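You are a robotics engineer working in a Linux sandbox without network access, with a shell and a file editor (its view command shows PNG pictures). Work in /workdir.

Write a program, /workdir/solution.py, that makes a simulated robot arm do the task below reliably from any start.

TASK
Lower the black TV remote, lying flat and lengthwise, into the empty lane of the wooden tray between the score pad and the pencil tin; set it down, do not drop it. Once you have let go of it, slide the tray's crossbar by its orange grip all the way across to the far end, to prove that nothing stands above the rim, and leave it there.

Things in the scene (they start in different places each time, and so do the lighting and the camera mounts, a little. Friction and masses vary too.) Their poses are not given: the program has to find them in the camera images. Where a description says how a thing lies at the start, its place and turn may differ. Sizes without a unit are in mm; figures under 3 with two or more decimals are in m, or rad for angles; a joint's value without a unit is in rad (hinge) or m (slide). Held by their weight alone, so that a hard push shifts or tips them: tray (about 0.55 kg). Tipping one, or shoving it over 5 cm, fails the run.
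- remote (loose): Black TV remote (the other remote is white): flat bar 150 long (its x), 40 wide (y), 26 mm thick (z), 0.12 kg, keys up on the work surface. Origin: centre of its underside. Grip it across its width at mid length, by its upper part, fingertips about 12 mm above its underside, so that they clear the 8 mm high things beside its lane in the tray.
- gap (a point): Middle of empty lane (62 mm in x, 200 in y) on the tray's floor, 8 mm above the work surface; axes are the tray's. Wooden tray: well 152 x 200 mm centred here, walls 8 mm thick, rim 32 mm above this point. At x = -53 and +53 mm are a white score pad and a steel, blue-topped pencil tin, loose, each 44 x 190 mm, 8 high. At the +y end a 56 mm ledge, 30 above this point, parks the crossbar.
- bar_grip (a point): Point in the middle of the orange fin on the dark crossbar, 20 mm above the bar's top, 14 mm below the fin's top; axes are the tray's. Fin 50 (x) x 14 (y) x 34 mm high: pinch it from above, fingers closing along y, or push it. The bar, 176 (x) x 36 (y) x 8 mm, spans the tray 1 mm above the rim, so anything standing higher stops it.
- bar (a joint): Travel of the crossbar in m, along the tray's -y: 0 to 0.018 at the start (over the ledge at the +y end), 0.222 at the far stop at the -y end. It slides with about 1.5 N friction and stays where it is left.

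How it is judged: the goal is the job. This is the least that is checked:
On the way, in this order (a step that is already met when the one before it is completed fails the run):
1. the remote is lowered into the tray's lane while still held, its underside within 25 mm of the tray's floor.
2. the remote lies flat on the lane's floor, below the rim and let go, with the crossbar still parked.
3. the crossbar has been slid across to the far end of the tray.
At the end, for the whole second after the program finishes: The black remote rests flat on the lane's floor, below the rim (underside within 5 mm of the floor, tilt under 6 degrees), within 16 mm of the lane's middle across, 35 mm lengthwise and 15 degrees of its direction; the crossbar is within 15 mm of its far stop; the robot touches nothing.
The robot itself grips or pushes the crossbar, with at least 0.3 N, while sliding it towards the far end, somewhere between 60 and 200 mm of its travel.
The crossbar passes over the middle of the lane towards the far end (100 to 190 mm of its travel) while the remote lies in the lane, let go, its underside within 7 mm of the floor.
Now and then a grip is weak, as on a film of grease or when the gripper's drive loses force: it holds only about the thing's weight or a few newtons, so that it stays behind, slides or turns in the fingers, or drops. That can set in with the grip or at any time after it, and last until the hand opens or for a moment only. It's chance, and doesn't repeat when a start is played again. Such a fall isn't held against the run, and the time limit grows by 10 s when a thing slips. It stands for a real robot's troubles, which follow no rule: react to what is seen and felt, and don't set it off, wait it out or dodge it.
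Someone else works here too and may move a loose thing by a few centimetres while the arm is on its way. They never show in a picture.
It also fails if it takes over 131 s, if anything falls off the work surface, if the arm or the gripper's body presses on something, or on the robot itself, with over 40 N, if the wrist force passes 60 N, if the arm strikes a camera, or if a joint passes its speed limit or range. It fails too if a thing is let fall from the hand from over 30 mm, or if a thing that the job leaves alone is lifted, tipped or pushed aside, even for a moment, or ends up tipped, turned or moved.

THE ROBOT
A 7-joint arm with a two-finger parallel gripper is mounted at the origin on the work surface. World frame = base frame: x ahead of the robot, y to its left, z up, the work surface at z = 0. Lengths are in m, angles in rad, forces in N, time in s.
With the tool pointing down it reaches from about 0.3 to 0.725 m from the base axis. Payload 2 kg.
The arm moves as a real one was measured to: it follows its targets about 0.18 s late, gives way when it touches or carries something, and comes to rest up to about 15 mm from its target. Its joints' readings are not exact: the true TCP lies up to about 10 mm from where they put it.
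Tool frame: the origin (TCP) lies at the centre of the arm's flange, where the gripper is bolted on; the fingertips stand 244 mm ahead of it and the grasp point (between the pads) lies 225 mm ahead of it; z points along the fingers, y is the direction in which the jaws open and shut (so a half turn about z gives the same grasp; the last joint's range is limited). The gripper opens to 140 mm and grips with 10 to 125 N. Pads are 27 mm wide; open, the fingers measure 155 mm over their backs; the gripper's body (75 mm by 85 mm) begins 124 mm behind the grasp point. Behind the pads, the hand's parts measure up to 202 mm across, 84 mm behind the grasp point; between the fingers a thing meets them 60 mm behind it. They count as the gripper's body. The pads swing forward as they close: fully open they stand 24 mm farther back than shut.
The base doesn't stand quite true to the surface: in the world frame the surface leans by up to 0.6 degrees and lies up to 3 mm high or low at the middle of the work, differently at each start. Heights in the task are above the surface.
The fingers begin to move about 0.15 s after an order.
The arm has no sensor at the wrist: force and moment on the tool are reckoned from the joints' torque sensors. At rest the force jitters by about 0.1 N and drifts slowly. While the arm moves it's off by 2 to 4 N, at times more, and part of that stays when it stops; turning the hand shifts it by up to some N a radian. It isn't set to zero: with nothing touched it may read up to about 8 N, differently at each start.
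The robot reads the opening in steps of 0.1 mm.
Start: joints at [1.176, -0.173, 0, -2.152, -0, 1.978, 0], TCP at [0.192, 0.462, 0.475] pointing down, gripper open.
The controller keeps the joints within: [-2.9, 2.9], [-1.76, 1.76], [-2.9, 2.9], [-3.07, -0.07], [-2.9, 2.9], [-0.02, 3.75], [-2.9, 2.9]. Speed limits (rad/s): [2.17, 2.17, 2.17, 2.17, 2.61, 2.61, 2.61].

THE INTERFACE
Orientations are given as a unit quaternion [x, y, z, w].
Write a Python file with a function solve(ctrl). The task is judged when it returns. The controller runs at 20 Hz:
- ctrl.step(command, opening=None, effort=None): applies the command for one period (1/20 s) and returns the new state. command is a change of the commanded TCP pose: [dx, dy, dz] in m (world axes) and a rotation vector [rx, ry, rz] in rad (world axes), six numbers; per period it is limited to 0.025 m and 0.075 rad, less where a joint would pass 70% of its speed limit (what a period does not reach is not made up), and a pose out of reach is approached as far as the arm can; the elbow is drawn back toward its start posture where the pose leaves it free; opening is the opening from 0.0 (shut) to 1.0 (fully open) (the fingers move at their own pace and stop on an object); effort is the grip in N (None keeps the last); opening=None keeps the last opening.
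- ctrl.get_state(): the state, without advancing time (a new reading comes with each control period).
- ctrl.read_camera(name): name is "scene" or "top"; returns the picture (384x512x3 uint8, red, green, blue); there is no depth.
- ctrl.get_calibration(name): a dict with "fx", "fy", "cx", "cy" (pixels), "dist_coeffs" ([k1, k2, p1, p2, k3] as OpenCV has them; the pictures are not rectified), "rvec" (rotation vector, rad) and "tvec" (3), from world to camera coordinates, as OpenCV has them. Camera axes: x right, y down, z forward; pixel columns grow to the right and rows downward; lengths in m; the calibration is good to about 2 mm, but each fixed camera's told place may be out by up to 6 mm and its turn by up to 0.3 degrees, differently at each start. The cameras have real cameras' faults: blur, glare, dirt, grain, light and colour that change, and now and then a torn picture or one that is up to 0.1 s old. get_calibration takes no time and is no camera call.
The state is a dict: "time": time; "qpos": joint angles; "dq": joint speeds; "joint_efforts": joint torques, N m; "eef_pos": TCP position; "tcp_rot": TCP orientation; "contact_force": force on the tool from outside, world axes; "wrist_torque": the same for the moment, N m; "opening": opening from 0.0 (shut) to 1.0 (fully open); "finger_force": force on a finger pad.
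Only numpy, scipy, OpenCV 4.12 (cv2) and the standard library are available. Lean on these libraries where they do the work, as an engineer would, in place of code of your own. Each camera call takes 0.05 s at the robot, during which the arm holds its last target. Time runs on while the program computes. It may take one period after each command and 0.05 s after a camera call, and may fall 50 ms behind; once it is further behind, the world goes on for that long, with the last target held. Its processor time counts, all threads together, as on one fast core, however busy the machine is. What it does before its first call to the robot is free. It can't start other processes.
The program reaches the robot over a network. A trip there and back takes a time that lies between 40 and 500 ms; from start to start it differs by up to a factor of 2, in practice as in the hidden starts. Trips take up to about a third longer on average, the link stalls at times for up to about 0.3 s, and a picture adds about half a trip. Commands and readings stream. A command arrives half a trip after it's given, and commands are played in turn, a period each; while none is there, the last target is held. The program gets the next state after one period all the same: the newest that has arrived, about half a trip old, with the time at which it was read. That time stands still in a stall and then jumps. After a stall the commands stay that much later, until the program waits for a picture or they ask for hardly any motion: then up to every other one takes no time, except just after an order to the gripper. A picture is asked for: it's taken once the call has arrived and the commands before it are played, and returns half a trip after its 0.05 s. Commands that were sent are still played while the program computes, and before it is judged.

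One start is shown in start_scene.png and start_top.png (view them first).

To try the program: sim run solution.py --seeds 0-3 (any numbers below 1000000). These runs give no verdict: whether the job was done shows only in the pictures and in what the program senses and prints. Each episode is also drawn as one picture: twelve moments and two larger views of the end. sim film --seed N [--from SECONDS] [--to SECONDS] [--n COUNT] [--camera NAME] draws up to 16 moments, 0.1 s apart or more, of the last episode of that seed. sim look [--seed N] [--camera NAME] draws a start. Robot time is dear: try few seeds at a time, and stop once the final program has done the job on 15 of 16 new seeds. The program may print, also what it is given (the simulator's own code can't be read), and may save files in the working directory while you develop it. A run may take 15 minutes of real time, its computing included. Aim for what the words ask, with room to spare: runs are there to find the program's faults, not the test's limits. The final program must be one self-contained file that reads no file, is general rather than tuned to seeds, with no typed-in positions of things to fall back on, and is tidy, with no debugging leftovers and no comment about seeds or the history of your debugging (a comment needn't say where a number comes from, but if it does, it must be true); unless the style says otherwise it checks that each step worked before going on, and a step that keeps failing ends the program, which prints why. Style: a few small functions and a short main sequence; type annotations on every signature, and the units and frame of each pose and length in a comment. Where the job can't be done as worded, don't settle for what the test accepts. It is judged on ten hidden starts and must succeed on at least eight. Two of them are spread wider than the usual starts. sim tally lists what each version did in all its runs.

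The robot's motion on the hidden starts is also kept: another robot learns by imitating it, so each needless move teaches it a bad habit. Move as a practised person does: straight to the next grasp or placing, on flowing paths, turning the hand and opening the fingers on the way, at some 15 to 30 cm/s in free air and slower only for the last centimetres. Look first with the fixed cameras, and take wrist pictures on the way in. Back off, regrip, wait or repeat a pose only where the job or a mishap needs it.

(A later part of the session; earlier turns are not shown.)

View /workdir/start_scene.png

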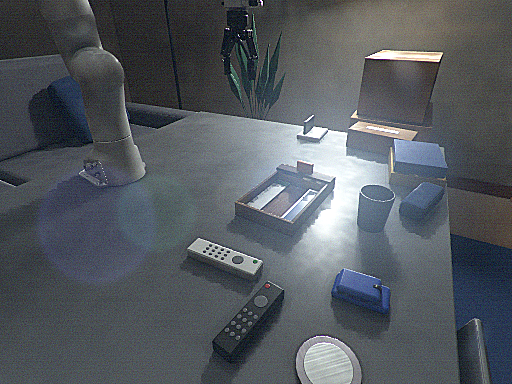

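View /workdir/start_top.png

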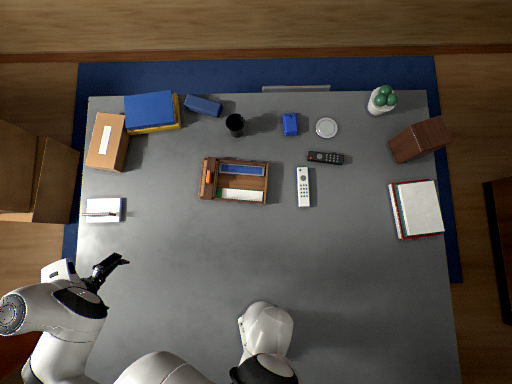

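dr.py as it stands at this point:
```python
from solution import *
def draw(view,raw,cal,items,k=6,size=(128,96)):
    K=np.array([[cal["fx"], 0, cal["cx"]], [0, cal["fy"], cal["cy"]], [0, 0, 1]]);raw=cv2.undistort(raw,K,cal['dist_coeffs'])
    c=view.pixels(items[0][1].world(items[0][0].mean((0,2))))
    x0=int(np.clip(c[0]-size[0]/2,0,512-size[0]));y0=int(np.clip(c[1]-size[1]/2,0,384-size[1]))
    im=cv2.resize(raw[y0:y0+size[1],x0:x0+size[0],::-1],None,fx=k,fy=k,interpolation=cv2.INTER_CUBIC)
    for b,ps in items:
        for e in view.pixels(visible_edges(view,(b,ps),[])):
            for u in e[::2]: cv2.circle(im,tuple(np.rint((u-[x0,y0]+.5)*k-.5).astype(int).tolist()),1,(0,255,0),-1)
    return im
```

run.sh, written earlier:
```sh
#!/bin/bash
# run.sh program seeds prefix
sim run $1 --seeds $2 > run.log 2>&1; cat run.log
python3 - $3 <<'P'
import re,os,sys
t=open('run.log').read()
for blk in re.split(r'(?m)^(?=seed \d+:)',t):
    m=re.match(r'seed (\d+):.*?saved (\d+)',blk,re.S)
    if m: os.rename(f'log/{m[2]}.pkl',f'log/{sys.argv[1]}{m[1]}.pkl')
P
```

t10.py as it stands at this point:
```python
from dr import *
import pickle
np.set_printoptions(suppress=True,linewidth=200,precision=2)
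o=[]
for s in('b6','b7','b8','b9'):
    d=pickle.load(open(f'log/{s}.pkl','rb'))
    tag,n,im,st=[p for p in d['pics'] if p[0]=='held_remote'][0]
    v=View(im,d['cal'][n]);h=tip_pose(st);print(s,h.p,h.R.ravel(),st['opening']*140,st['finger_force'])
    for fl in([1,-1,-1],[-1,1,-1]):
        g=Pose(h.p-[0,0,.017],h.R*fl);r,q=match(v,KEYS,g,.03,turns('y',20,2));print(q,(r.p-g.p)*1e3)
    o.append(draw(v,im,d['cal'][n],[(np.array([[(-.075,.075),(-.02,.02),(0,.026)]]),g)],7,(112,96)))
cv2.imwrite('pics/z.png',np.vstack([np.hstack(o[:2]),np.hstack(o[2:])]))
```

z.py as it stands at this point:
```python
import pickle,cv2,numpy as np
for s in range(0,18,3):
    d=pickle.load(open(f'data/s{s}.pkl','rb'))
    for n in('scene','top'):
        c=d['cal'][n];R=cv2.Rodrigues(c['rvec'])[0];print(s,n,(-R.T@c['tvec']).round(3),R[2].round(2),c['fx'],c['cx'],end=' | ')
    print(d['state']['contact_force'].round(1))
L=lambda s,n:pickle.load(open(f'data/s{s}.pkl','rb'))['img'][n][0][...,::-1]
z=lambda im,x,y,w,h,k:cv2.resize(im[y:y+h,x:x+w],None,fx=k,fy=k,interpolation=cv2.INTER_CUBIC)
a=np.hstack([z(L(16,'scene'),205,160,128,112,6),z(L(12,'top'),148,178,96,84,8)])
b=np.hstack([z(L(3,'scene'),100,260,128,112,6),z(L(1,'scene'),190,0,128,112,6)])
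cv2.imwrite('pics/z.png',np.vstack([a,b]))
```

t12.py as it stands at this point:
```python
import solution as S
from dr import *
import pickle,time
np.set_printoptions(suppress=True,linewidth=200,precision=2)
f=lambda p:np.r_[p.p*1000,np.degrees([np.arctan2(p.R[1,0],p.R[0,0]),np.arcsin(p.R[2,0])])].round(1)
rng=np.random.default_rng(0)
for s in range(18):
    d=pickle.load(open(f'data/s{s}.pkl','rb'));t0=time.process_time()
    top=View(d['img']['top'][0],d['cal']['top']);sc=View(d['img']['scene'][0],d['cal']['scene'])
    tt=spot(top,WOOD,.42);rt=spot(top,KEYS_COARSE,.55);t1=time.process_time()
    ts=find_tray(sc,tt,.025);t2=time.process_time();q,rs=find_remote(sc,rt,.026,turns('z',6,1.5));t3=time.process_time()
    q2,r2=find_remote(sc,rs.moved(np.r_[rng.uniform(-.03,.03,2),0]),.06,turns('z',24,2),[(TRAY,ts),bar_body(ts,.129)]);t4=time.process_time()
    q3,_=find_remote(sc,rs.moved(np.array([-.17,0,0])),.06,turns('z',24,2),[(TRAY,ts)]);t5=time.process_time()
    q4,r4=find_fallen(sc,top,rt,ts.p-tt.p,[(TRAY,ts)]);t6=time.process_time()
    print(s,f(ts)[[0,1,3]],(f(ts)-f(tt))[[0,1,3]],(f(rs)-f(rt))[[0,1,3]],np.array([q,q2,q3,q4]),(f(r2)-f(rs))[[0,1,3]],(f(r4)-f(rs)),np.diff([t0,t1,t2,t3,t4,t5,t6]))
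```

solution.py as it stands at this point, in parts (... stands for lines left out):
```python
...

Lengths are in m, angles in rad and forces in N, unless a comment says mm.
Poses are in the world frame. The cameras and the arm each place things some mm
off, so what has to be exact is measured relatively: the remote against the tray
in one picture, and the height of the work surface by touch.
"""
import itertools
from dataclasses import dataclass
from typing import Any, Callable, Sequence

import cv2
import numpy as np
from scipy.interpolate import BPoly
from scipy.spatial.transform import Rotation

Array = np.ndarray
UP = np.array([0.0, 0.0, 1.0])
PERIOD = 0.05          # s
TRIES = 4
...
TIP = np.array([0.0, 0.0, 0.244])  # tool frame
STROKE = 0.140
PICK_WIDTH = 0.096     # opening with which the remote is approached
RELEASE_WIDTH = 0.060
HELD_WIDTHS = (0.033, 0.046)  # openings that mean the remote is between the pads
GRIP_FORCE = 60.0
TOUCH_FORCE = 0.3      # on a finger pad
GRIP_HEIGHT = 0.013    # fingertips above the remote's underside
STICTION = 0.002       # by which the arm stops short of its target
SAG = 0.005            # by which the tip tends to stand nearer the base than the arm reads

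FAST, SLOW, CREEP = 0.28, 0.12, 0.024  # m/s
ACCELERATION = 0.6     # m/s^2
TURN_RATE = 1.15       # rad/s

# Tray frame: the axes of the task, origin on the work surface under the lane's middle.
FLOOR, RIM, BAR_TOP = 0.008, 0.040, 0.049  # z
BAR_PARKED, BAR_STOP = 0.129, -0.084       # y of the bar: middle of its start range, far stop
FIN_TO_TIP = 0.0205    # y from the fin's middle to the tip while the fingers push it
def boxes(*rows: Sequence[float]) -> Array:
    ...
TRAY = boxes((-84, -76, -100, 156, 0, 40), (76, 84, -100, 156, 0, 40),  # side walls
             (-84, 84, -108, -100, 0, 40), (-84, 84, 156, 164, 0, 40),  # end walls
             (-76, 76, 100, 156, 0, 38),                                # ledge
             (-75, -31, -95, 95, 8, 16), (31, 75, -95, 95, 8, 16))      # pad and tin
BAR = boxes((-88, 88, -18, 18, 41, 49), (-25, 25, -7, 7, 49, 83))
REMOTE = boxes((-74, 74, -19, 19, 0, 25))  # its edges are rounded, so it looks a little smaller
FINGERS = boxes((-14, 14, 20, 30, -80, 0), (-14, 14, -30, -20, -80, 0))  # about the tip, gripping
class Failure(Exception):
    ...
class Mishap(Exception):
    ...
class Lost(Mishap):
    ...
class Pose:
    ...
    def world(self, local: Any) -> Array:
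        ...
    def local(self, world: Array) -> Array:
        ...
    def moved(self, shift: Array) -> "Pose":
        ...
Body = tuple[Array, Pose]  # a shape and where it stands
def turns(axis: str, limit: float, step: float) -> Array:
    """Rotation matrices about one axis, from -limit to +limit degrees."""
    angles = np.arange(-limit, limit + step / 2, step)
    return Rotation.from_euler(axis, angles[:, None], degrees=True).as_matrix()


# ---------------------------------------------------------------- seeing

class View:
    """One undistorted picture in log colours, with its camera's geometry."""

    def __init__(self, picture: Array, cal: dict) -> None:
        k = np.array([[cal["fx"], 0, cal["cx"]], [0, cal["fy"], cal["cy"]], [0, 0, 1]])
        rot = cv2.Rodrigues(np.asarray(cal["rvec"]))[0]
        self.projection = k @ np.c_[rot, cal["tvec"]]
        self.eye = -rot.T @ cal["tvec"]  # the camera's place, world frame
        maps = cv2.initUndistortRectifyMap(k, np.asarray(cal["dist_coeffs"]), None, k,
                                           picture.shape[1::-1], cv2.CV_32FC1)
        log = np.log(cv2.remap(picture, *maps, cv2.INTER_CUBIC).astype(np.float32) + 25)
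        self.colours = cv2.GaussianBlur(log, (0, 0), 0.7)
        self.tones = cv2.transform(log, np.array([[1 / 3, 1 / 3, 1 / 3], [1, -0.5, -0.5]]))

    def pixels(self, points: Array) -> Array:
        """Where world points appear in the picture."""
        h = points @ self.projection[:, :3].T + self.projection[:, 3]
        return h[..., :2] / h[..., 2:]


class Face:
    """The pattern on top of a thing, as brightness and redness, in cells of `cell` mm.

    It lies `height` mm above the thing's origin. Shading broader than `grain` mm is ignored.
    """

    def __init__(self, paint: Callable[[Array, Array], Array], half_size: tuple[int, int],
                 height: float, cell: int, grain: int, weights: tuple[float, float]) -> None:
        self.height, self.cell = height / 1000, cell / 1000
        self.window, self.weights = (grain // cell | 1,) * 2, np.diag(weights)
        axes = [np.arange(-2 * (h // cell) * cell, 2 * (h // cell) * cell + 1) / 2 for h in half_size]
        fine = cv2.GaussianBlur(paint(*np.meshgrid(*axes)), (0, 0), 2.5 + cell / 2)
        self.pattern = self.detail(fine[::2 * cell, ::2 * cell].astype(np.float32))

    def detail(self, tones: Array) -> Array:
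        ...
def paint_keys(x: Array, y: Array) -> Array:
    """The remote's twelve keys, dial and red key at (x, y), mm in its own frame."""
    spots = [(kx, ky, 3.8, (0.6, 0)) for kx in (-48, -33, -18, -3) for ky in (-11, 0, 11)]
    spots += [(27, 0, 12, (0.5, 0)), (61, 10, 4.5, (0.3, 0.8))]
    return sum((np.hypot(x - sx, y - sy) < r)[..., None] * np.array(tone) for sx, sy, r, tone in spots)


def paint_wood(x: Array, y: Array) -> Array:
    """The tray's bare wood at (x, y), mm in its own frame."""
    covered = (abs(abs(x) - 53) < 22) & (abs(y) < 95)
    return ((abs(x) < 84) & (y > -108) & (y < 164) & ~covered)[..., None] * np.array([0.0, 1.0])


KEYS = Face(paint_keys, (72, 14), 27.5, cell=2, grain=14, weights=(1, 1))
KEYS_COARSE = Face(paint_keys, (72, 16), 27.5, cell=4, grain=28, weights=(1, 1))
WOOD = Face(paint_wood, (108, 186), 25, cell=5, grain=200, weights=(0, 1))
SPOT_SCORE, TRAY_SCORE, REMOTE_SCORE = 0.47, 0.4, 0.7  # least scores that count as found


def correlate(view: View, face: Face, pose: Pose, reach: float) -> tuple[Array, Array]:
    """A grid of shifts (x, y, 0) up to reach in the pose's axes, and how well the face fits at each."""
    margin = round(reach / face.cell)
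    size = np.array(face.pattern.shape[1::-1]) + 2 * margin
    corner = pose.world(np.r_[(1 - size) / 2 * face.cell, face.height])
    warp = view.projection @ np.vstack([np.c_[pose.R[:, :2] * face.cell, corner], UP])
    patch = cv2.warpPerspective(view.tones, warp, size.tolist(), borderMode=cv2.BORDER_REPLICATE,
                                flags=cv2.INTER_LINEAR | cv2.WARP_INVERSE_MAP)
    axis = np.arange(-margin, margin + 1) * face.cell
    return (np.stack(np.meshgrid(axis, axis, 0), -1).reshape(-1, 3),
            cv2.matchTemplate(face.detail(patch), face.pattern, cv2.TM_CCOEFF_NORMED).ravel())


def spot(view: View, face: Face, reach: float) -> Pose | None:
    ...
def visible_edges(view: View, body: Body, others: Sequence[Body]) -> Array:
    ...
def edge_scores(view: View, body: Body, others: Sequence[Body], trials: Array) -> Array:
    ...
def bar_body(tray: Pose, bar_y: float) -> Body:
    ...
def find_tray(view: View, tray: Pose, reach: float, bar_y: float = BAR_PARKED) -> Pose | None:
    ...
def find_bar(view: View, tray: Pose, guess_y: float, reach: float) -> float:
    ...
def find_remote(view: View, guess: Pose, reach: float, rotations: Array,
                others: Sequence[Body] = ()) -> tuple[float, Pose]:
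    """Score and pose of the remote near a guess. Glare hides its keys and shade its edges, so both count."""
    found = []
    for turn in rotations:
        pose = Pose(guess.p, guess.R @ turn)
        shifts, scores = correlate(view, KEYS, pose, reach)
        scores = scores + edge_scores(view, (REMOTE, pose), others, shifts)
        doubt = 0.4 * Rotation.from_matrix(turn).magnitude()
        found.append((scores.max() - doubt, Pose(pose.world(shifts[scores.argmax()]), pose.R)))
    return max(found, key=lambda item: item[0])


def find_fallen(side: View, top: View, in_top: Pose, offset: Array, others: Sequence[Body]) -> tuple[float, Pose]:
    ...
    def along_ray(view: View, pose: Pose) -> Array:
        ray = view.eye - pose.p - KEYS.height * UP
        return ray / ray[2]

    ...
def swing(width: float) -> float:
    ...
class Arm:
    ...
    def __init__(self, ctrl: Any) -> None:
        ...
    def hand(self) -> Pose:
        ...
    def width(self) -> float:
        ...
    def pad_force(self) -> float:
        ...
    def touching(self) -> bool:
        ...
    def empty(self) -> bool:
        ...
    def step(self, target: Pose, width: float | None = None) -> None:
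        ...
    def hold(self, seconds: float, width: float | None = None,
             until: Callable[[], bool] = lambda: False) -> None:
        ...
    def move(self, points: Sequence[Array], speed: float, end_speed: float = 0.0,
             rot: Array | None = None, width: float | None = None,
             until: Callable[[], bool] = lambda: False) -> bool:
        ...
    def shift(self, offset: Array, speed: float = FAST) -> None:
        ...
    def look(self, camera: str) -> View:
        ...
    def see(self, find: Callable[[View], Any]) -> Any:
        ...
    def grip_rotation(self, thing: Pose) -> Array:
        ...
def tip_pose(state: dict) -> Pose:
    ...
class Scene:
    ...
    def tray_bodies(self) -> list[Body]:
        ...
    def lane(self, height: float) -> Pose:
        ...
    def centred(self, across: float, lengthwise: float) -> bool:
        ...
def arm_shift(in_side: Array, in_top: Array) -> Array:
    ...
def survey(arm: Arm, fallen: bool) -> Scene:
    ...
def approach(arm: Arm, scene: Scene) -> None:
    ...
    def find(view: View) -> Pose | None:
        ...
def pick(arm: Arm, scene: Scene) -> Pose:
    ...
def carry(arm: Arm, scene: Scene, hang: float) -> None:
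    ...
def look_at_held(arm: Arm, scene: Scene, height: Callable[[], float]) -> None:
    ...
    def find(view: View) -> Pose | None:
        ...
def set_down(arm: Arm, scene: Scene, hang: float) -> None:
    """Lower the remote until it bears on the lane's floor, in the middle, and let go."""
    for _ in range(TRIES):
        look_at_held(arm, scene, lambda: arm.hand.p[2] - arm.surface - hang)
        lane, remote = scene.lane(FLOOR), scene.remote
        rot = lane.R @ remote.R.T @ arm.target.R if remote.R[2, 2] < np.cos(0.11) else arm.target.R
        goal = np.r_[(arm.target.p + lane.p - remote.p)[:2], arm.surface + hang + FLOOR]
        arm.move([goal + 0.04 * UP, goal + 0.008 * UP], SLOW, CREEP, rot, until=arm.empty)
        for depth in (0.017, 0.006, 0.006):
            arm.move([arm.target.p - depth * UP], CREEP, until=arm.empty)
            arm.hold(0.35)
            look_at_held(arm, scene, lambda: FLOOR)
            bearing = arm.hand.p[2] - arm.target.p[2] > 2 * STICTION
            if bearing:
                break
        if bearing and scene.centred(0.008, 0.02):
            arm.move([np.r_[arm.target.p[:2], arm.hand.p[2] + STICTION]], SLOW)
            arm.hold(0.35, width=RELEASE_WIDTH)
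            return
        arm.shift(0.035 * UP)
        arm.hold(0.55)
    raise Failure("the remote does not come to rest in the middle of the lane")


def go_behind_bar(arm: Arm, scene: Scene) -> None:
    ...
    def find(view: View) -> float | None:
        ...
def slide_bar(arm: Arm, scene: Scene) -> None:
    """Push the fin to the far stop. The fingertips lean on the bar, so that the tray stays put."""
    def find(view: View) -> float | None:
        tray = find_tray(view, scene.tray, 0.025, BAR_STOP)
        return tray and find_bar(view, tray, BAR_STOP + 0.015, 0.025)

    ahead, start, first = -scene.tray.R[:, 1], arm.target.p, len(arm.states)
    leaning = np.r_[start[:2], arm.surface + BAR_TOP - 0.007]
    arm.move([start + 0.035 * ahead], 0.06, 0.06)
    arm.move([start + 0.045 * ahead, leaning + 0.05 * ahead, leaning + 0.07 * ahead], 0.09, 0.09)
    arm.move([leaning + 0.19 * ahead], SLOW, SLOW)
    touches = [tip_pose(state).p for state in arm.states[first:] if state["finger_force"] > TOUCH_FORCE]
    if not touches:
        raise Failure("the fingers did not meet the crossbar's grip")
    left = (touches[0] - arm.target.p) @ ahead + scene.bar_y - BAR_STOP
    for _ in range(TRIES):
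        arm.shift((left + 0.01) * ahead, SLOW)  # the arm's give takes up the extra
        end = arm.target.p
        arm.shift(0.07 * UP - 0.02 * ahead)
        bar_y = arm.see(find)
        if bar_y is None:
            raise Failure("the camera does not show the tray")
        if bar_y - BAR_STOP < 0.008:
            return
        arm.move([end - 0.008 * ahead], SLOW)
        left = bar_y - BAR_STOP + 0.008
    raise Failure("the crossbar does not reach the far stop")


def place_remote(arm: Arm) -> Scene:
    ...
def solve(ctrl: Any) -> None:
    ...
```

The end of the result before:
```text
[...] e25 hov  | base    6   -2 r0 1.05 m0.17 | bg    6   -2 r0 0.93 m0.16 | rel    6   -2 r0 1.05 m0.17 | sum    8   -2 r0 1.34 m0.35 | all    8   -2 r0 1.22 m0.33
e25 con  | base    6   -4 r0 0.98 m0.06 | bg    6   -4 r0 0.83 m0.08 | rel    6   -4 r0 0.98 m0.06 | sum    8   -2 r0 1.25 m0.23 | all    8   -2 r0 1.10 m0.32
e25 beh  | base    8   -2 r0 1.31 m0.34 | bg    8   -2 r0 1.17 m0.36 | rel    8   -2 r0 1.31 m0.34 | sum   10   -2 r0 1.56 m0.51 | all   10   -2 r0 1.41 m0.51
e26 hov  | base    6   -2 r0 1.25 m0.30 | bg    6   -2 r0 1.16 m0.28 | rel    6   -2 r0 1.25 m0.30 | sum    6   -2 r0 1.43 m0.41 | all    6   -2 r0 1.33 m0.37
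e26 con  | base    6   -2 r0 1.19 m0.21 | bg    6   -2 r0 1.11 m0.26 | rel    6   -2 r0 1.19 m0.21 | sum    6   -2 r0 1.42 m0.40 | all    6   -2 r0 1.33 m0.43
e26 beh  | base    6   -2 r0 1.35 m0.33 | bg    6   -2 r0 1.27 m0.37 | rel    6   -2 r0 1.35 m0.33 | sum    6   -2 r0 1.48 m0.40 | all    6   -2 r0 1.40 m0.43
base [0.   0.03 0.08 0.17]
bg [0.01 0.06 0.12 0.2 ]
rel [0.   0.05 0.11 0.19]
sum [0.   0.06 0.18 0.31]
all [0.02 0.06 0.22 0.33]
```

```bash
cd /workdir; python3 - <<'E'
t=open('/workdir/solution.py').read()
def rep(a,b):
    global t
    assert t.count(a)==1,a
    t=t.replace(a,b)
rep('''def paint_wood(''','''def paint_relief(slope: Array, x: Array, y: Array) -> Array:
    """The shaded flanks of the 2 mm high keys, seen from a camera at (slope, 1) in the remote's axes."""
    tops = paint_keys(x, y)
    flanks = (paint_keys(x - 2 * slope[0], y - 2 * slope[1])[..., 0] > 0) & (tops[..., 0] == 0)
    return np.dstack([-0.6 * flanks, tops[..., 1]])


def paint_wood(''')
rep('''    """Score and pose of the remote near a guess. Glare hides its keys and shade its edges, so both count."""
    found = []
''','''    """Score and pose of the remote near a guess, turned by one of the rotations in its own axes.

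    Glare pales the keys and shade hides the outline, so keys, their relief and outline all count.
    """
    eye = guess.local(view.eye)
    relief = Face(partial(paint_relief, eye / eye[2]), (72, 14), cell=2, grain=14)
    found = []
''')
rep('''        scores = scores + edge_scores(view, (REMOTE, pose), others, shifts)
        doubt = 0.4 *''','''        scores += correlate(view, relief, pose, reach)[1] + edge_scores(view, (REMOTE, pose), others, shifts)
        doubt = 0.6 *''')
rep("from dataclasses import dataclass\n","from dataclasses import dataclass\nfrom functools import partial\n")
rep('''    It lies `height` mm above the thing's origin. Shading broader than `grain` mm is ignored.
''','''    Shading broader than `grain` mm is ignored.
''')
rep('''    """The pattern on top of a thing, as brightness and redness, in cells of `cell` mm.''','''    """The pattern FACE_HEIGHT above a thing's origin, as brightness and redness, in cells of `cell` mm.''')
rep('''                 height: float, cell: int, grain: int, weights: tuple[float, float]) -> None:
        self.height, self.cell = height / 1000, cell / 1000
''','''                 cell: int, grain: int, weights: tuple[float, float] = (1, 1)) -> None:
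        self.cell = cell / 1000
''')
rep("(72, 14), 27.5, cell=2, grain=14, weights=(1, 1))","(72, 14), cell=2, grain=14)")
rep("(72, 16), 27.5, cell=4, grain=28, weights=(1, 1))","(72, 16), cell=4, grain=28)")
rep("(108, 186), 25, cell=5","(108, 186), cell=5")
rep("face.height","FACE_HEIGHT"); rep("KEYS.height","FACE_HEIGHT")
rep("class Face:","FACE_HEIGHT = 0.0275  # the tops of the remote's keys; also about midway up the tray's wood\n\n\nclass Face:")
rep("SAG = 0.005 ","SAG = 0.007 ")
rep("(left + 0.01) * ahead","(left + 0.007) * ahead")
rep('''        if bearing and scene.centred(0.008, 0.02):
''','''        if bearing and scene.centred(0.008, 0.02):
            arm.surface = arm.hand.p[2] - hang - FLOOR
''')
open('/workdir/solution.py','w').write(t)
E
python3 t12.py | cut -c1-190
cat > inj_tail.py <<'E'

_I={'n':0,'done':False,'k':0}
_st=_Rec.step
def _step(s,cmd,opening,effort):
    if _T['tag']=='carry' and not _I['done']:
        arm=_T['arm'];sc=_T['scene'];d=np.linalg.norm((arm.target.p-sc.tray.p)[:2]);_I['n']+=1
        if _I['k'] or (_I['n']==2 if DROP<0 else d<DROP):
            _I['k']+=1
            if _I['k']==1: opening=.05/.14;print('inject',_now())
            if _I['k']==(10 if DROP<0 else 4): opening=0.;_I['done']=True
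    return _st(s,cmd,opening,effort)
_Rec.step=_step
E
i=0; for d in -1 0.3 0.13 0.06; do i=$((i+1)); (cat solution.py rec_tail.py; echo "DROP=$d"; cat inj_tail.py) > inj$i.py; done
```

```text
0 [536.6 153.  -19.6] [-14.3   6.5   1.4] [-8.1  3.8 -1.5] [1.5  1.52 0.35 1.47] [-0.2 -0.1  0. ] [-1.6  0.7  0.   1.5  0. ] [1.01 0.26 0.18 0.2  0.2  0.34]
1 [531.7  79.8 -10. ] [  7.  -12.5  -1. ] [  6.9 -14.    1.5] [1.69 1.51 0.32 1.61] [-0.1 -0.6  0. ] [-0.7  0.2  0.  -1.5  0. ] [1.06 0.14 0.14 0.29 0.18 0.31]
2 [450.2 -22.3 -16. ] [-8.2 -2.4 -1. ] [-6.3  0.5 -1.5] [1.6  1.52 0.48 1.49] [ 0.2 -0.3  0. ] [-0.6 -1.7  0.6 -1.5  0. ] [1.03 0.19 0.19 0.23 0.19 0.31]
3 [558.5  12.1   3.7] [-0.9 -1.   0.7] [ 4.4 -0.5  0. ] [1.65 1.59 0.28 1.51] [0.5 0.9 0. ] [-0.6 -1.8  0.   3.   5. ] [1.02 0.18 0.21 0.27 0.22 0.36]
4 [455.7  61.7  -1.8] [-2.   9.4  1.2] [0.6 5.6 0. ] [1.72 1.54 0.4  1.52] [ 1.2 -0.7  0. ] [-0.2 -1.9  0.   0.   0. ] [0.98 0.21 0.16 0.24 0.18 0.32]
5 [577.8  57.2  -8.4] [ 1.9 -6.7  0.6] [ 6.5 -5.4  3. ] [1.32 1.38 0.42 1.28] [-0.1 -1.6  0. ] [ 1.  -1.9  0.  -3.   5. ] [1.04 0.25 0.18 0.25 0.22 0.37]
6 [485.5 150.8  -5.1] [-1.9  9.9 -2.1] [-0.5  6.3  1.5] [1.58 1.44 0.37 1.45] [-0.8 -0.4  0. ] [-0.7  0.1  0.  -1.5  0. ] [1.06 0.21 0.16 0.25 0.21 0.35]
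7 [564.7 139.5 -11.3] [-2.4  3.3 -2.3] [-1.6  1.3  0. ] [1.66 1.61 0.35 1.6 ] [ 0.5 -0.9  0. ] [1.9 0.3 0.  0.  0. ] [1.14 0.17 0.19 0.28 0.2  0.35]
8 [502.6 120.1  11.7] [ 7.3 -5.7  2.7] [ 6.1 -3.8 -1.5] [1.61 1.56 0.36 1.37] [-0.2 -0.1  0. ] [ 1.1 -1.2  2.9  1.5  0. ] [1.12 0.25 0.18 0.24 0.22 0.35]
9 [512.9  98.6  11.1] [-12.5   3.5   2.1] [-8.7 -2.2  1.5] [1.51 1.54 0.4  1.33] [-0.3  0.1  0. ] [ 0.5 -0.9  0.  -1.5  0. ] [1.05 0.17 0.19 0.26 0.19 0.32]
10 [559.  104.2 -14.5] [1.6 5.7 0.5] [2.3 3.8 0. ] [1.73 1.56 0.33 1.68] [-0.3  0.4  0. ] [0.  0.1 0.  0.  0. ] [1.04 0.27 0.17 0.21 0.21 0.35]
11 [493.1 130.2 -18.1] [ 4.3 -8.   2.9] [ 4.7 -9.   0. ] [1.49 1.47 0.33 1.36] [-0.3 -0.4  2. ] [ 1.4 -0.1  0.   0.   0. ] [1.12 0.17 0.19 0.28 0.21 0.36]
12 [427.2 203.4   7.1] [  6.8 -11.8  -1.9] [ 4.4 -3.6  3. ] [1.53 1.53 0.37 1.44] [0.1 0.4 0. ] [ 4.6 -0.4  6.9  0.   0. ] [1.06 0.26 0.18 0.27 0.24 0.42]
13 [638.2 139.7  -9.8] [-6.1 -4.5 -0.8] [-4.9 -2.8  0. ] [1.79 1.52 0.36 1.68] [ 0.2  0.2 -2. ] [-0.1 -0.5  0.5  0.   0. ] [1.1  0.19 0.15 0.25 0.19 0.31]
14 [669.5  68.7  14.8] [ 2.1 -2.  -0.2] [-1.7 -2.3  0. ] [1.45 1.46 0.69 1.49] [0.3 1.2 0. ] [ 1.8 -0.5  1.8  0.   0. ] [1.06 0.16 0.2  0.29 0.22 0.38]
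15 [541.9 236.3 -19.1] [ 2.6 -5.7  1.9] [ 5.9 -9.7  1.5] [1.62 1.6  0.31 1.54] [-1.9 -1.4  0. ] [-1.7 -0.9  0.   1.5  0. ] [1.09 0.2  0.19 0.27 0.23 0.35]
16 [563.8 -56.3   5.1] [10.5  6.   2.1] [5.8 8.1 3. ] [1.61 1.62 0.29 1.46] [ 0.4 -0.4  0. ] [ 3.  -2.6  3.2  0.   0. ] [1.09 0.27 0.17 0.24 0.22 0.37]
17 [544.7  89.2  -5.4] [ 9.3 -6.4  3.6] [ 9.  -8.3  0. ] [1.69 1.71 0.33 1.62] [0.2 1.4 0. ] [0.  1.6 0.2 0.  0. ] [1.09 0.15 0.18 0.3  0.21 0.33]
```

```bash
cd /workdir; sed -i 's/REMOTE_SCORE = 0.47, 0.4, 0.7 /REMOTE_SCORE = 0.47, 0.4, 0.85 /' solution.py; grep -n "REMOTE_SCORE =" solution.py; i=0; for d in -1 0.3 0.13 0.06; do i=$((i+1)); (cat solution.py rec_tail.py; echo "DROP=$d"; cat inj_tail.py) > inj$i.py; ./run.sh inj$i.py $((26+i)) f; done
```

```text
162:SPOT_SCORE, TRAY_SCORE, REMOTE_SCORE = 0.47, 0.4, 0.85  # least scores that count as found
seed 27: ran (63.97 s, 5.94 s of it while the program computed)
  peaks (forces smoothed over 0.04 s; joint_speed as a share of its limit): {'wrist_N': 15.83, 'joint_speed': 0.4}; upsets: ['remote was moved 32 mm at 4.7 s']
  printed:
    1.2 survey [602.7 178.6   0.   -7.    0. ] [592.9 -96.4   0.   49.5   0. ] [7.3 0.6 0. ] [ 8.5 -3.9  0. ]
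    6.0 approach [568.8 -78.4   0.   49.5   0. ] score 1.17
    9.9 pick surface 7.5 hang 12.8 w 37.2 hand-remote [ 5.8 -3.5 20.3]
    inject 9.9333
    Mishap: the remote slipped out of the fingers.
    15.4 survey [602.7 178.6   0.   -7.    0. ] [571.6 -83.8   3.1  51.    0. ] [7.3 0.6 0. ] [ 7.5 -2.4  0. ]
    20.4 approach [571.6 -83.8   3.1  51.    0. ] score 1.34
    22.7 pick surface 7.5 hang 13.2 w 36.1 hand-remote [-3.5  3.6 20.7]
    25.6 held [-2.6 -0.8 52.5] [81.4  0.6] score 1.04 hand-target [-4.3  2.3 -2.5] tipz 65.7 rem-hand [ 1.7 -2.3] tray [602.8 179.1  -6.9]
    28.0 held [-5.   9.5  8. ] [81.6 -0.1] score 1.03 hand-target [-6.2  1.4 14.3] tipz 26.5 rem-hand [-0.8  8.2] tray [602.2 178.7  -6.9]
    Mishap: the remote does not lie flat in the lane.
    35.7 survey [602.8 179.1   0.   -6.4   0. ] [601.8 180.7  11.9  81.    0. ] [7.2 0.4 0. ] [7.2 0.4 0. ]
    40.1 approach [592.7 123.4  11.9  81.    0. ] score 1.14
    42.8 pick surface 12.9 hang 14.3 w 35.6 hand-remote [-0.6 -2.  27.2]
    45.1 held [ -6.4 -22.4  52. ] [83.8  0.1] score 0.81 hand-target [-9.2 -3.3 -2.9] tipz 66.4 rem-hand [  0.5 -14.1] tray [603.3 183.   -7.3]
    47.6 held [-5.  16.2 10.8] [84.  20.3] score 0.76 hand-target [-8.9 -7.3 18.5] tipz 31.9 rem-hand [0.8 7.5] tray [606.6 184.   -8.3]
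    Mishap: the remote does not lie flat in the lane.
    55.1 survey [610.3 203.7   0.  -10.    0. ] [615.9 252.8  35.9  84.   15. ] [7.8 0.3 0. ] [7.7 0.7 0. ]
    59.4 approach [615.9 252.8  35.9  86.1  15. ] score 1.33
    Mishap: the fingers have no firm hold of the remote.
    Stopped: the remote is not in the lane after 4 tries.
    saved 14447686
seed 27 drawn, picture: /workdir/pics/film_41_27.png
1 run
seed 28: ran (32.08 s, 1.91 s of it while the program computed)
  peaks (forces smoothed over 0.04 s; joint_speed as a share of its limit): {'wrist_N': 11.23, 'joint_speed': 0.6}
  printed:
    1.2 survey [529.6  66.3   0.  -18.8   0. ] [ 549.2 -451.7    0.   129.     0. ] [4.7 0.4 0. ] [ 4.  -4.3  0. ]
    7.3 approach [ 549.2 -451.7    0.   129.     0. ] score 0.93
    11.4 pick surface 9.0 hang 13.6 w 37.1 hand-remote [-0.8 -2.1 22.6]
    inject 12.45
    Mishap: the remote slipped out of the fingers.
    15.8 approach [ 529.6 -133.3    0.   106.6    0. ] score 0.87
    17.8 pick surface 9.0 hang 13.1 w 37.3 hand-remote [ 2.7 -2.3 22. ]
    20.6 held [-16.  -23.5  55.5] [71.8 -3.5] score 1.04 hand-target [-1.6  2.8 -1.4] tipz 66.7 rem-hand [-21.4 -20.3] tray [529.4  65.8 -19. ]
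    23.2 held [-5.4 -3.2  9.8] [71.8 -3.5] score 0.97 hand-target [-8.   2.1 10.3] tipz 22.4 rem-hand [-21.4 -20.3] tray [529.1  66.4 -19. ]
    26.0 behind bar 138.5 remote [  0. -14.   8.] [70.8  0. ] score 1.40 tray [529.1  66.4 -19.2]
    30.4 bar at -83.0 tray [528.8  63.9 -19. ]
    Done: the remote lies in the lane and the crossbar is at the far end.
    saved 1277447
seed 28 drawn, picture: /workdir/pics/film_42_28.png
1 run
seed 29: ran (47.75 s, 2.98 s of it while the program computed)
  peaks (forces smoothed over 0.04 s; joint_speed as a share of its limit): {'wrist_N': 12.58, 'joint_speed': 0.43}
  printed:
    1.3 survey [501.2 110.7   0.   17.5   0. ] [ 578.2 -414.7    0.   -27.     0. ] [1.  4.4 0. ] [ 3.5 -1.8  0. ]
    7.2 approach [ 578.2 -414.7    0.   -27.     0. ] score 1.27
    11.0 pick surface 12.2 hang 14.8 w 36.3 hand-remote [ 1.9  2.6 27. ]
    inject 12.9
    Mishap: the remote slipped out of the fingers.
    19.7 survey [501.2 110.7   0.   17.5   0. ] [510.1  55.    0.  -81.   -0. ] [1.  4.4 0. ] [1.2 3.6 0. ]
    23.2 approach [510.1  55.    0.  -81.   -0. ] score 0.51
    25.4 pick surface 12.2 hang 12.8 w 38.3 hand-remote [ 1.5 -2.2 25. ]
    27.8 held [-7.2 31.7 54.3] [-74.   -0.6] score 0.59 hand-target [-1.7  3.7 -1.1] tipz 66.7 rem-hand [-15.4  24.7] tray [500.5 111.   17.7]
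    30.4 held [  2.1 -14.   10.3] [-74.1  -8.1] score 0.62 hand-target [-2.4  1.6  0.1] tipz 11.9 rem-hand [-8.2 14.1] tray [500.8 111.2  17.3]
    31.9 held [  1.7 -44.9   8. ] [-74.   -0.2] score 0.60 hand-target [-2.1  1.7  4.7] tipz 10.5 rem-hand [  0.  -14.6] tray [500.5 112.1  17.4]
    33.7 held [-1.9  1.  26.3] [-73.9  -8.4] score 0.61 hand-target [ 0.7  3.8 -6. ] tipz 34.8 rem-hand [-19.8  25.2] tray [500.8 111.3  17.7]
    36.1 held [ 14.2 -28.5   7.9] [-70.5   3.5] score 0.75 hand-target [-2.4  3.6  7.3] tipz 19.1 rem-hand [5.7 2. ] tray [500.9 110.8  17.5]
    38.0 held [ 14.5 -13.2  29.9] [-70.8  -8.2] score 0.59 hand-target [ 0.9  2.7 -6.6] tipz 40.2 rem-hand [-2.1 18.1] tray [500.8 111.3  17.6]
    40.4 held [ -5.6 -21.2   8.4] [-72.2   3.9] score 0.41 hand-target [ 0.1  4.8 15.9] tipz 27.7 rem-hand [-0.1 -6.3] tray [500.9 110.8  17.5]
    42.2 held [ -2.  -47.2  24.5] [-72.6  -3.8] score 0.52 hand-target [ 2.8  1.9 -7.6] tipz 39.2 rem-hand [  8.3 -26.7] tray [500.8 111.3  17.6]
    44.9 held [-5.7 23.4  8.5] [-71.7  16.6] score 0.36 hand-target [-4.  -2.5 16.3] tipz 28.1 rem-hand [ 2.5 -1.2] tray [500.6 111.8  17.6]
    Stopped: the remote does not come to rest in the middle of the lane.
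    saved 14536784
seed 29 drawn, picture: /workdir/pics/film_43_29.png
1 run
seed 30: ran (43.83 s, 3.19 s of it while the program computed)
  peaks (forces smoothed over 0.04 s; joint_speed as a share of its limit): {'wrist_N': 16.71, 'joint_speed': 0.53}
  printed:
    1.4 survey [474.5 185.    0.    3.    0. ] [ 480.  -446.1    0.   163.5    0. ] [-0.7  4.2  0. ] [ 2.6 -6.2  0. ]
    7.7 approach [ 480.  -446.1    0.   163.5    0. ] score 1.65
    12.2 pick surface 7.4 hang 14.6 w 36.3 hand-remote [-3.3 -2.5 22. ]
    inject 14.4667
    Mishap: the remote slipped out of the fingers.
    23.1 survey [474.  184.5   0.    2.8   0. ] [468.7 167.2   9.9  90.    0. ] [-0.5  4.5  0. ] [-0.4  4.3  0. ]
    27.4 approach [468.7 167.2   9.9  90.    0. ] score 1.10
    29.7 pick surface 7.4 hang 14.4 w 36.3 hand-remote [-2.6 -2.8 21.8]
    32.1 held [-2.3 -2.3 52.9] [91.3 -0.4] score 1.00 hand-target [-4.2 -0.6 -2. ] tipz 67.3 rem-hand [2. 0.] tray [473.9 186.3   3.1]
    34.7 held [6.4 5.5 8. ] [91.5 -0.4] score 1.00 hand-target [ 2.   0.4 10.8] tipz 24.2 rem-hand [1.9 4. ] tray [474.  185.5   3.3]
    37.7 behind bar 125.5 remote [ 4. -0.  8.] [93.2  0. ] score 1.43 tray [473.9 186.    3.2]
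    42.2 bar at -77.5 tray [473.6 184.    3.2]
    Done: the remote lies in the lane and the crossbar is at the far end.
    saved 5323904
seed 30 drawn, picture: /workdir/pics/film_44_30.png
1 run
```

```bash
cd /workdir; cat > t17.py <<'E'
from dr import *
import pickle,sys
o=[]
for a in sys.argv[1:]:
    s,idx=a.split(':');d=pickle.load(open(f'log/{s}.pkl','rb'));print(s,[(i,p[0][:6],p[1][0],round(p[3]['time'],1)) for i,p in enumerate(d['pics'])])
    top=View(d['pics'][0][2],d['cal']['top']);t=spot(top,WOOD,.42)
    for i in idx.split(','):
        tag,n,im,st=d['pics'][int(i)];v=View(im,d['cal'][n]);c=v.pixels(t.p if tag!='approach' else tip_pose(st).p*[1,1,0]);w=(64 if n=='scene' else 43);x0=int(np.clip(c[0]-w,0,512-2*w));y0=int(np.clip(c[1]-w*.85,0,384-1.5*w))
        z=cv2.resize((255*(im[y0:y0+int(1.5*w),x0:x0+2*w,::-1]/255)**.75).astype(np.uint8),(480,360),interpolation=cv2.INTER_CUBIC);cv2.putText(z,f'{s} {i} {tag} %.1f'%st['time'],(5,20),0,.6,(0,255,255),2);o.append(z)
while len(o)%4:o.append(o[0]*0)
cv2.imwrite('pics/z.png',np.vstack([np.hstack(o[i:i+4]) for i in range(0,len(o),4)]))
E
python3 t17.py f27:6,7,8,9,10,11,12,13 f28:2,3,4,5 f29:3,4,5,6
```

View /workdir/pics/z.png

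```text
f27 [(0, 'survey', 't', 0.4), (1, 'survey', 's', 1.2), (2, 'approa', 's', 6.0), (3, 'survey', 't', 14.7), (4, 'survey', 's', 15.4), (5, 'approa', 's', 20.4), (6, 'look_a', 's', 25.6), (7, 'look_a', 's', 28.0), (8, 'go_beh', 's', 30.8), (9, 'go_beh', 's', 31.6), (10, 'survey', 't', 35.0), (11, 'survey', 's', 35.7), (12, 'approa', 's', 40.1), (13, 'look_a', 's', 45.1), (14, 'look_a', 's', 47.6), (15, 'go_beh', 's', 50.4), (16, 'go_beh', 's', 51.0), (17, 'survey', 't', 54.5), (18, 'survey', 's', 55.1), (19, 'approa', 's', 59.4)]
f28 [(0, 'survey', 't', 0.5), (1, 'survey', 's', 1.2), (2, 'approa', 's', 7.3), (3, 'approa', 's', 15.8), (4, 'look_a', 's', 20.6), (5, 'look_a', 's', 23.2), (6, 'go_beh', 's', 26.0), (7, 'slide_', 's', 30.4)]
f29 [(0, 'survey', 't', 0.6), (1, 'survey', 's', 1.3), (2, 'approa', 's', 7.2), (3, 'survey', 't', 19.0), (4, 'survey', 's', 19.7), (5, 'look_a', 's', 27.8), (6, 'look_a', 's', 30.4), (7, 'look_a', 's', 31.9), (8, 'look_a', 's', 33.7), (9, 'look_a', 's', 36.1), (10, 'look_a', 's', 38.0), (11, 'look_a', 's', 40.4), (12, 'look_a', 's', 42.2), (13, 'look_a', 's', 44.9)]
```

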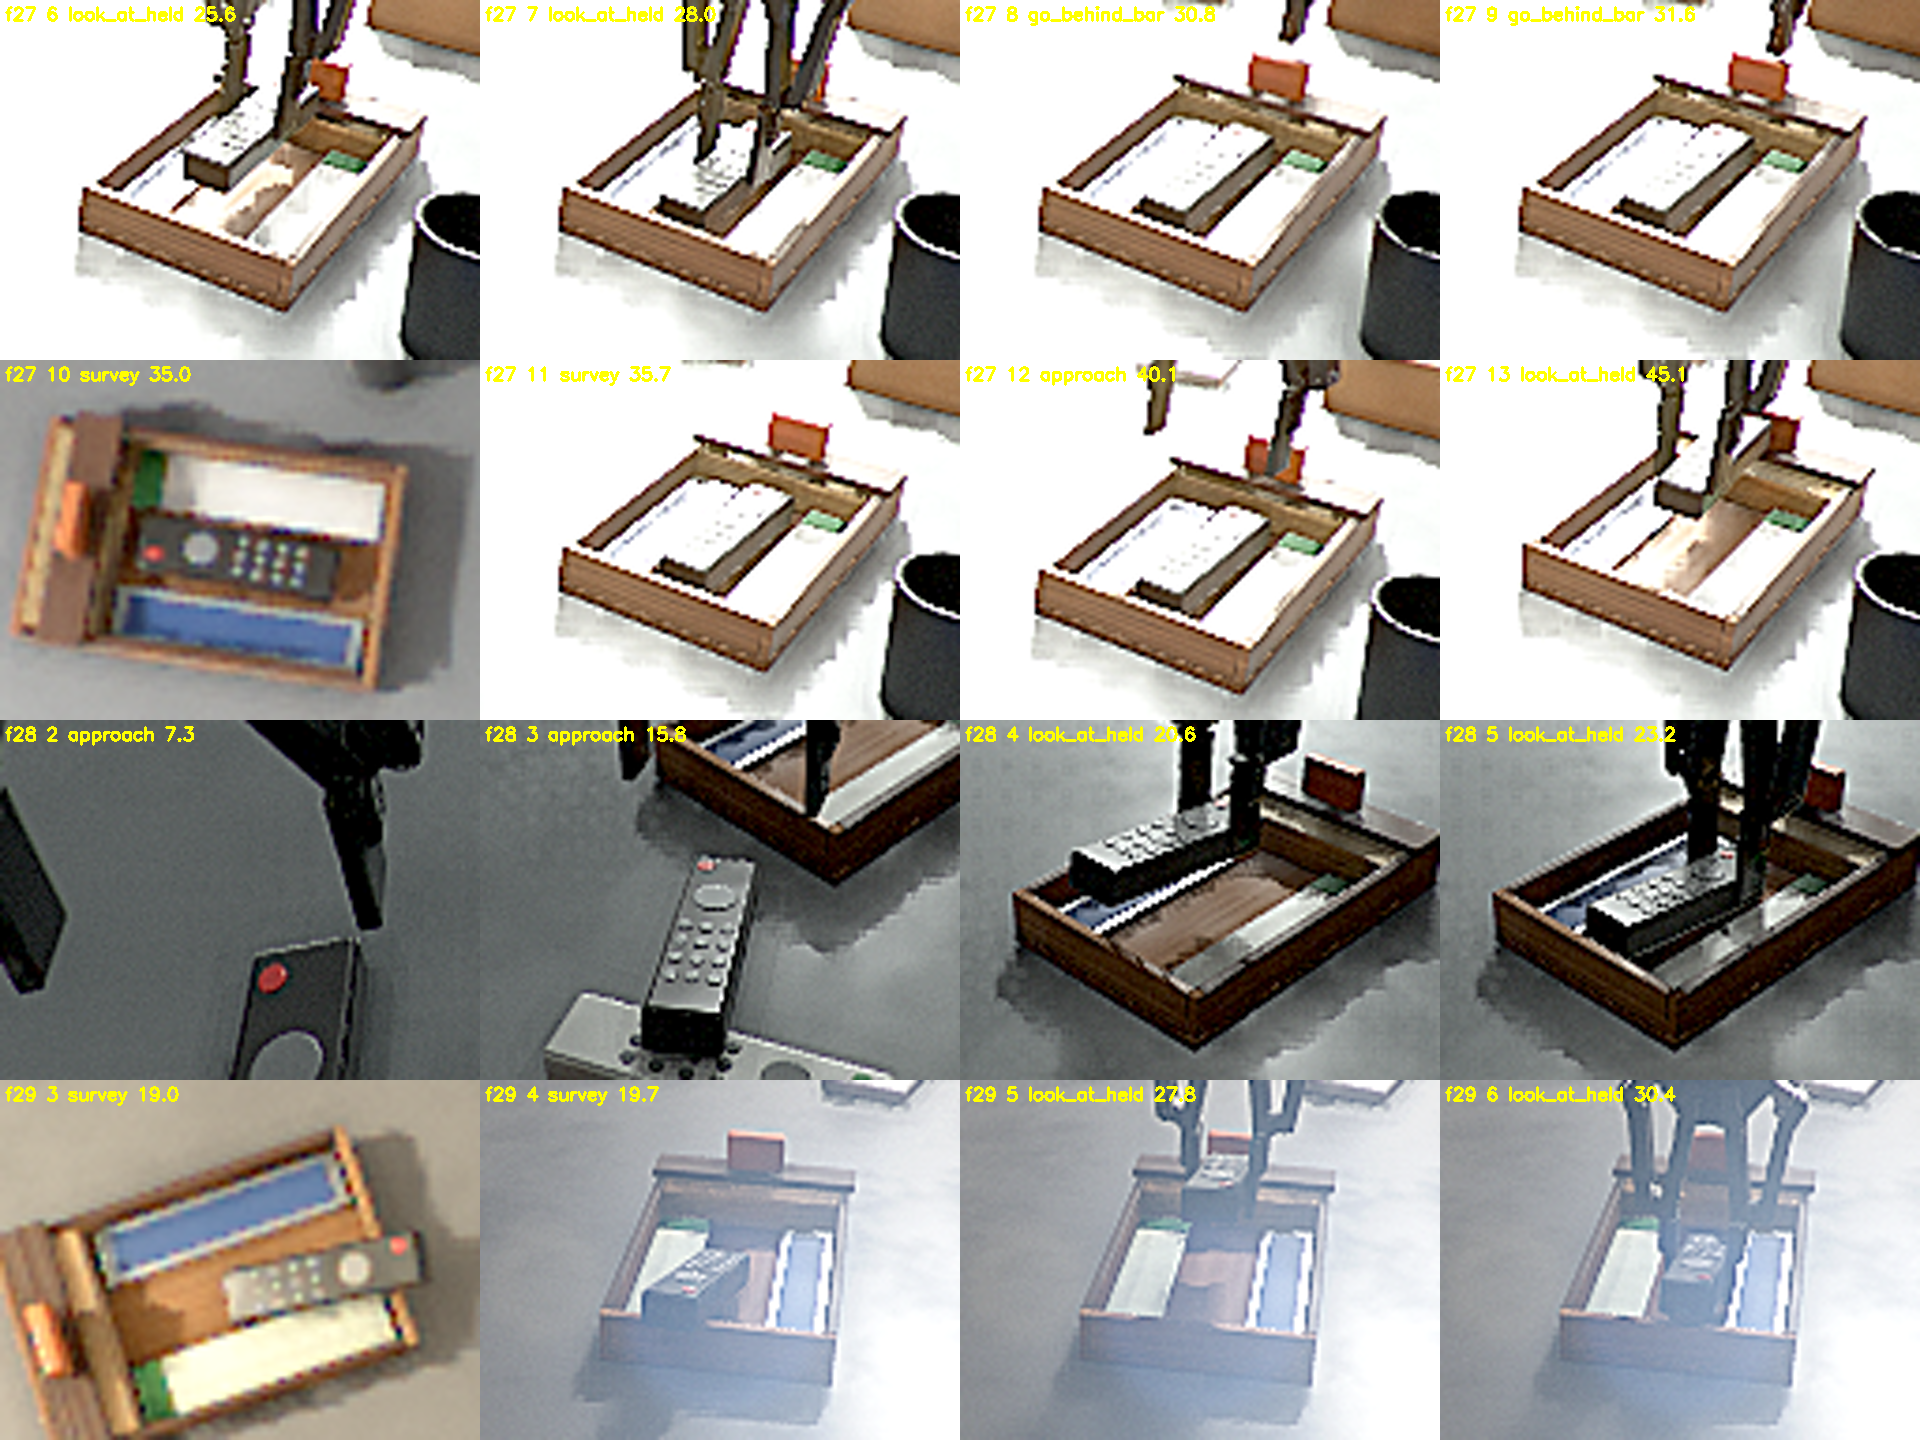

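```bash
cd /workdir; python3 - <<'E'
t=open('t16.py').read()
head=t[:t.index('cases=[]')]
open('t18.py','w').write(head+'''
f=lambda p:np.r_[p.p*1000,np.degrees([np.arctan2(p.R[1,0],p.R[0,0]),np.arcsin(p.R[2,0])])].round(1)
def fr(view,guess,reach,rots,O,bg,k):
    eye = guess.local(view.eye);rel = Face(partial(paint_relief, eye / eye[2]), (72, 14), cell=2, grain=14);out=[]
    for T in rots:
        p=Pose(guess.p,guess.R@T);sh,a=correlate(view,KEYS,p,reach);b=correlate(view,rel,p,reach)[1];e=es2(view,(REMOTE,p),O,sh,bg)
        s=a+b+e-k*np.linalg.norm(sh,axis=1)-.6*Rotation.from_matrix(T).magnitude();j=s.argmax();out.append((s[j],Pose(p.world(sh[j]),p.R),(a[j],b[j],e[j])))
    return max(out,key=lambda x:x[0])
def load(s):
    d=pickle.load(open(f'log/{s}.pkl','rb'));V=[View(p[2],d['cal'][p[1]]) for p in d['pics']];return d,V,find_tray(V[1],spot(V[0],WOOD,.42),.025)
d,V,t=load('f27');O=[(TRAY,t),bar_body(t,.129)];lane=Pose(t.world([0,0,.008]),np.c_[t.R[:,1],-t.R[:,0],UP])
for i in(7,8,9,11,12):
    for bg,k in((None,0),(V[1],0),(None,4),(V[1],4)):
        s,r,c=fr(V[i],lane,.06,turns('z',8,2),O,bg,k);print('f27',i,bg is not None,k,'%.2f'%s,t.local(r.p)*1e3,f(r)[3:],np.array(c))
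rt=spot(V[10],KEYS_COARSE,.55);tt=spot(V[10],WOOD,.42);print('top says',tt.local(rt.p)*1e3)
d,V,t=load('f29');O=[(TRAY,t),bar_body(t,.129)]
rt=spot(V[3],KEYS_COARSE,.55);tt=spot(V[3],WOOD,.42);print('top says',tt.local(rt.p)*1e3,f(rt))
s,r=find_fallen(V[4],V[3],rt,t.p-tt.p,O);print(s,t.local(r.p)*1e3,f(r))
for pit in(-20,-15,-10,0,10,15,20):
    for bg in(None,V[1]):
        g=Pose(rt.p+t.p-tt.p+[-.004,0,.028],rt.R@Rotation.from_euler('y',pit,degrees=True).as_matrix())
        s,r,c=fr(V[4],g,.026,turns('z',3,3),O,bg,0);print(pit,'%.2f'%s,t.local(r.p)*1e3,np.array(c))
''')
E
python3 t18.py
```

```text
f27 7 False 0 0.98 [-6. 10.  8.] [83.  0.] [0.21 0.11 0.66]
f27 7 True 0 0.91 [-5.65 10.2   8.  ] [81.  0.] [0.2  0.08 0.65]
f27 7 False 4 0.93 [-6. 10.  8.] [83.  0.] [0.21 0.11 0.66]
f27 7 True 4 0.87 [-5.65 10.2   8.  ] [81.  0.] [0.2  0.08 0.65]
f27 8 False 0 1.09 [ -5.74 -49.83   8.  ] [81.  0.] [0.32 0.23 0.56]
f27 8 True 0 1.02 [ -5.74 -49.83   8.  ] [81.  0.] [0.32 0.23 0.49]
f27 8 False 4 0.89 [ -5.74 -49.83   8.  ] [81.  0.] [0.32 0.23 0.56]
f27 8 True 4 0.82 [ -5.74 -49.83   8.  ] [81.  0.] [0.32 0.23 0.49]
f27 9 False 0 1.09 [ -5.74 -49.83   8.  ] [81.  0.] [0.32 0.23 0.56]
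f27 9 True 0 1.02 [ -5.74 -49.83   8.  ] [81.  0.] [0.32 0.23 0.49]
f27 9 False 4 0.89 [ -5.74 -49.83   8.  ] [81.  0.] [0.32 0.23 0.56]
f27 9 True 4 0.82 [ -5.74 -49.83   8.  ] [81.  0.] [0.32 0.23 0.49]
f27 11 False 0 1.08 [ -5.74 -49.83   8.  ] [81.  0.] [0.32 0.23 0.55]
f27 11 True 0 1.00 [ -5.74 -49.83   8.  ] [81.  0.] [0.32 0.23 0.48]
f27 11 False 4 0.87 [ -5.74 -49.83   8.  ] [81.  0.] [0.32 0.23 0.55]
f27 11 True 4 0.80 [ -5.74 -49.83   8.  ] [81.  0.] [0.32 0.23 0.48]
f27 12 False 0 1.10 [ -5.74 -49.83   8.  ] [81.  0.] [0.32 0.24 0.56]
f27 12 True 0 1.02 [ -5.74 -49.83   8.  ] [81.  0.] [0.32 0.24 0.49]
f27 12 False 4 0.90 [ -5.74 -49.83   8.  ] [81.  0.] [0.32 0.24 0.56]
f27 12 True 4 0.82 [ -5.74 -49.83   8.  ] [81.  0.] [0.32 0.24 0.49]
top says [5. 6. 0.]
top says [ -5.77 -56.16   0.  ] [498.5  60.5   0.  -81.   -0. ]
0.5436949 [-29.22 -61.2    2.47] [491.7  43.6   2.5 -81.    0. ]
-20 0.45 [-17.65 -78.52  36.89] [0.08 0.03 0.35]
-20 0.41 [-17.65 -78.52  36.89] [0.08 0.03 0.31]
-15 0.55 [-18.3  -69.34  32.14] [ 0.19 -0.01  0.37]
-15 0.48 [-18.3  -69.34  32.14] [ 0.19 -0.01  0.3 ]
-10 0.50 [-19.96 -53.47  28.  ] [0.14 0.09 0.27]
-10 0.46 [-19.96 -53.47  28.  ] [0.14 0.09 0.23]
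0 0.49 [  4.56 -65.23  28.  ] [0.11 0.14 0.23]
0 0.38 [  4.56 -65.23  28.  ] [0.11 0.14 0.13]
10 0.51 [-17.76 -65.75  25.92] [0.25 0.07 0.19]
10 0.45 [-15.78 -66.04  25.92] [0.22 0.09 0.14]
15 0.56 [  7.13 -40.79  32.44] [0.18 0.2  0.22]
15 0.48 [  5.17 -40.39  32.46] [0.18 0.2  0.13]
20 0.60 [ -0.36 -36.93  35.01] [0.18 0.21 0.24]
20 0.52 [ -0.36 -36.93  35.01] [0.18 0.21 0.16]
```

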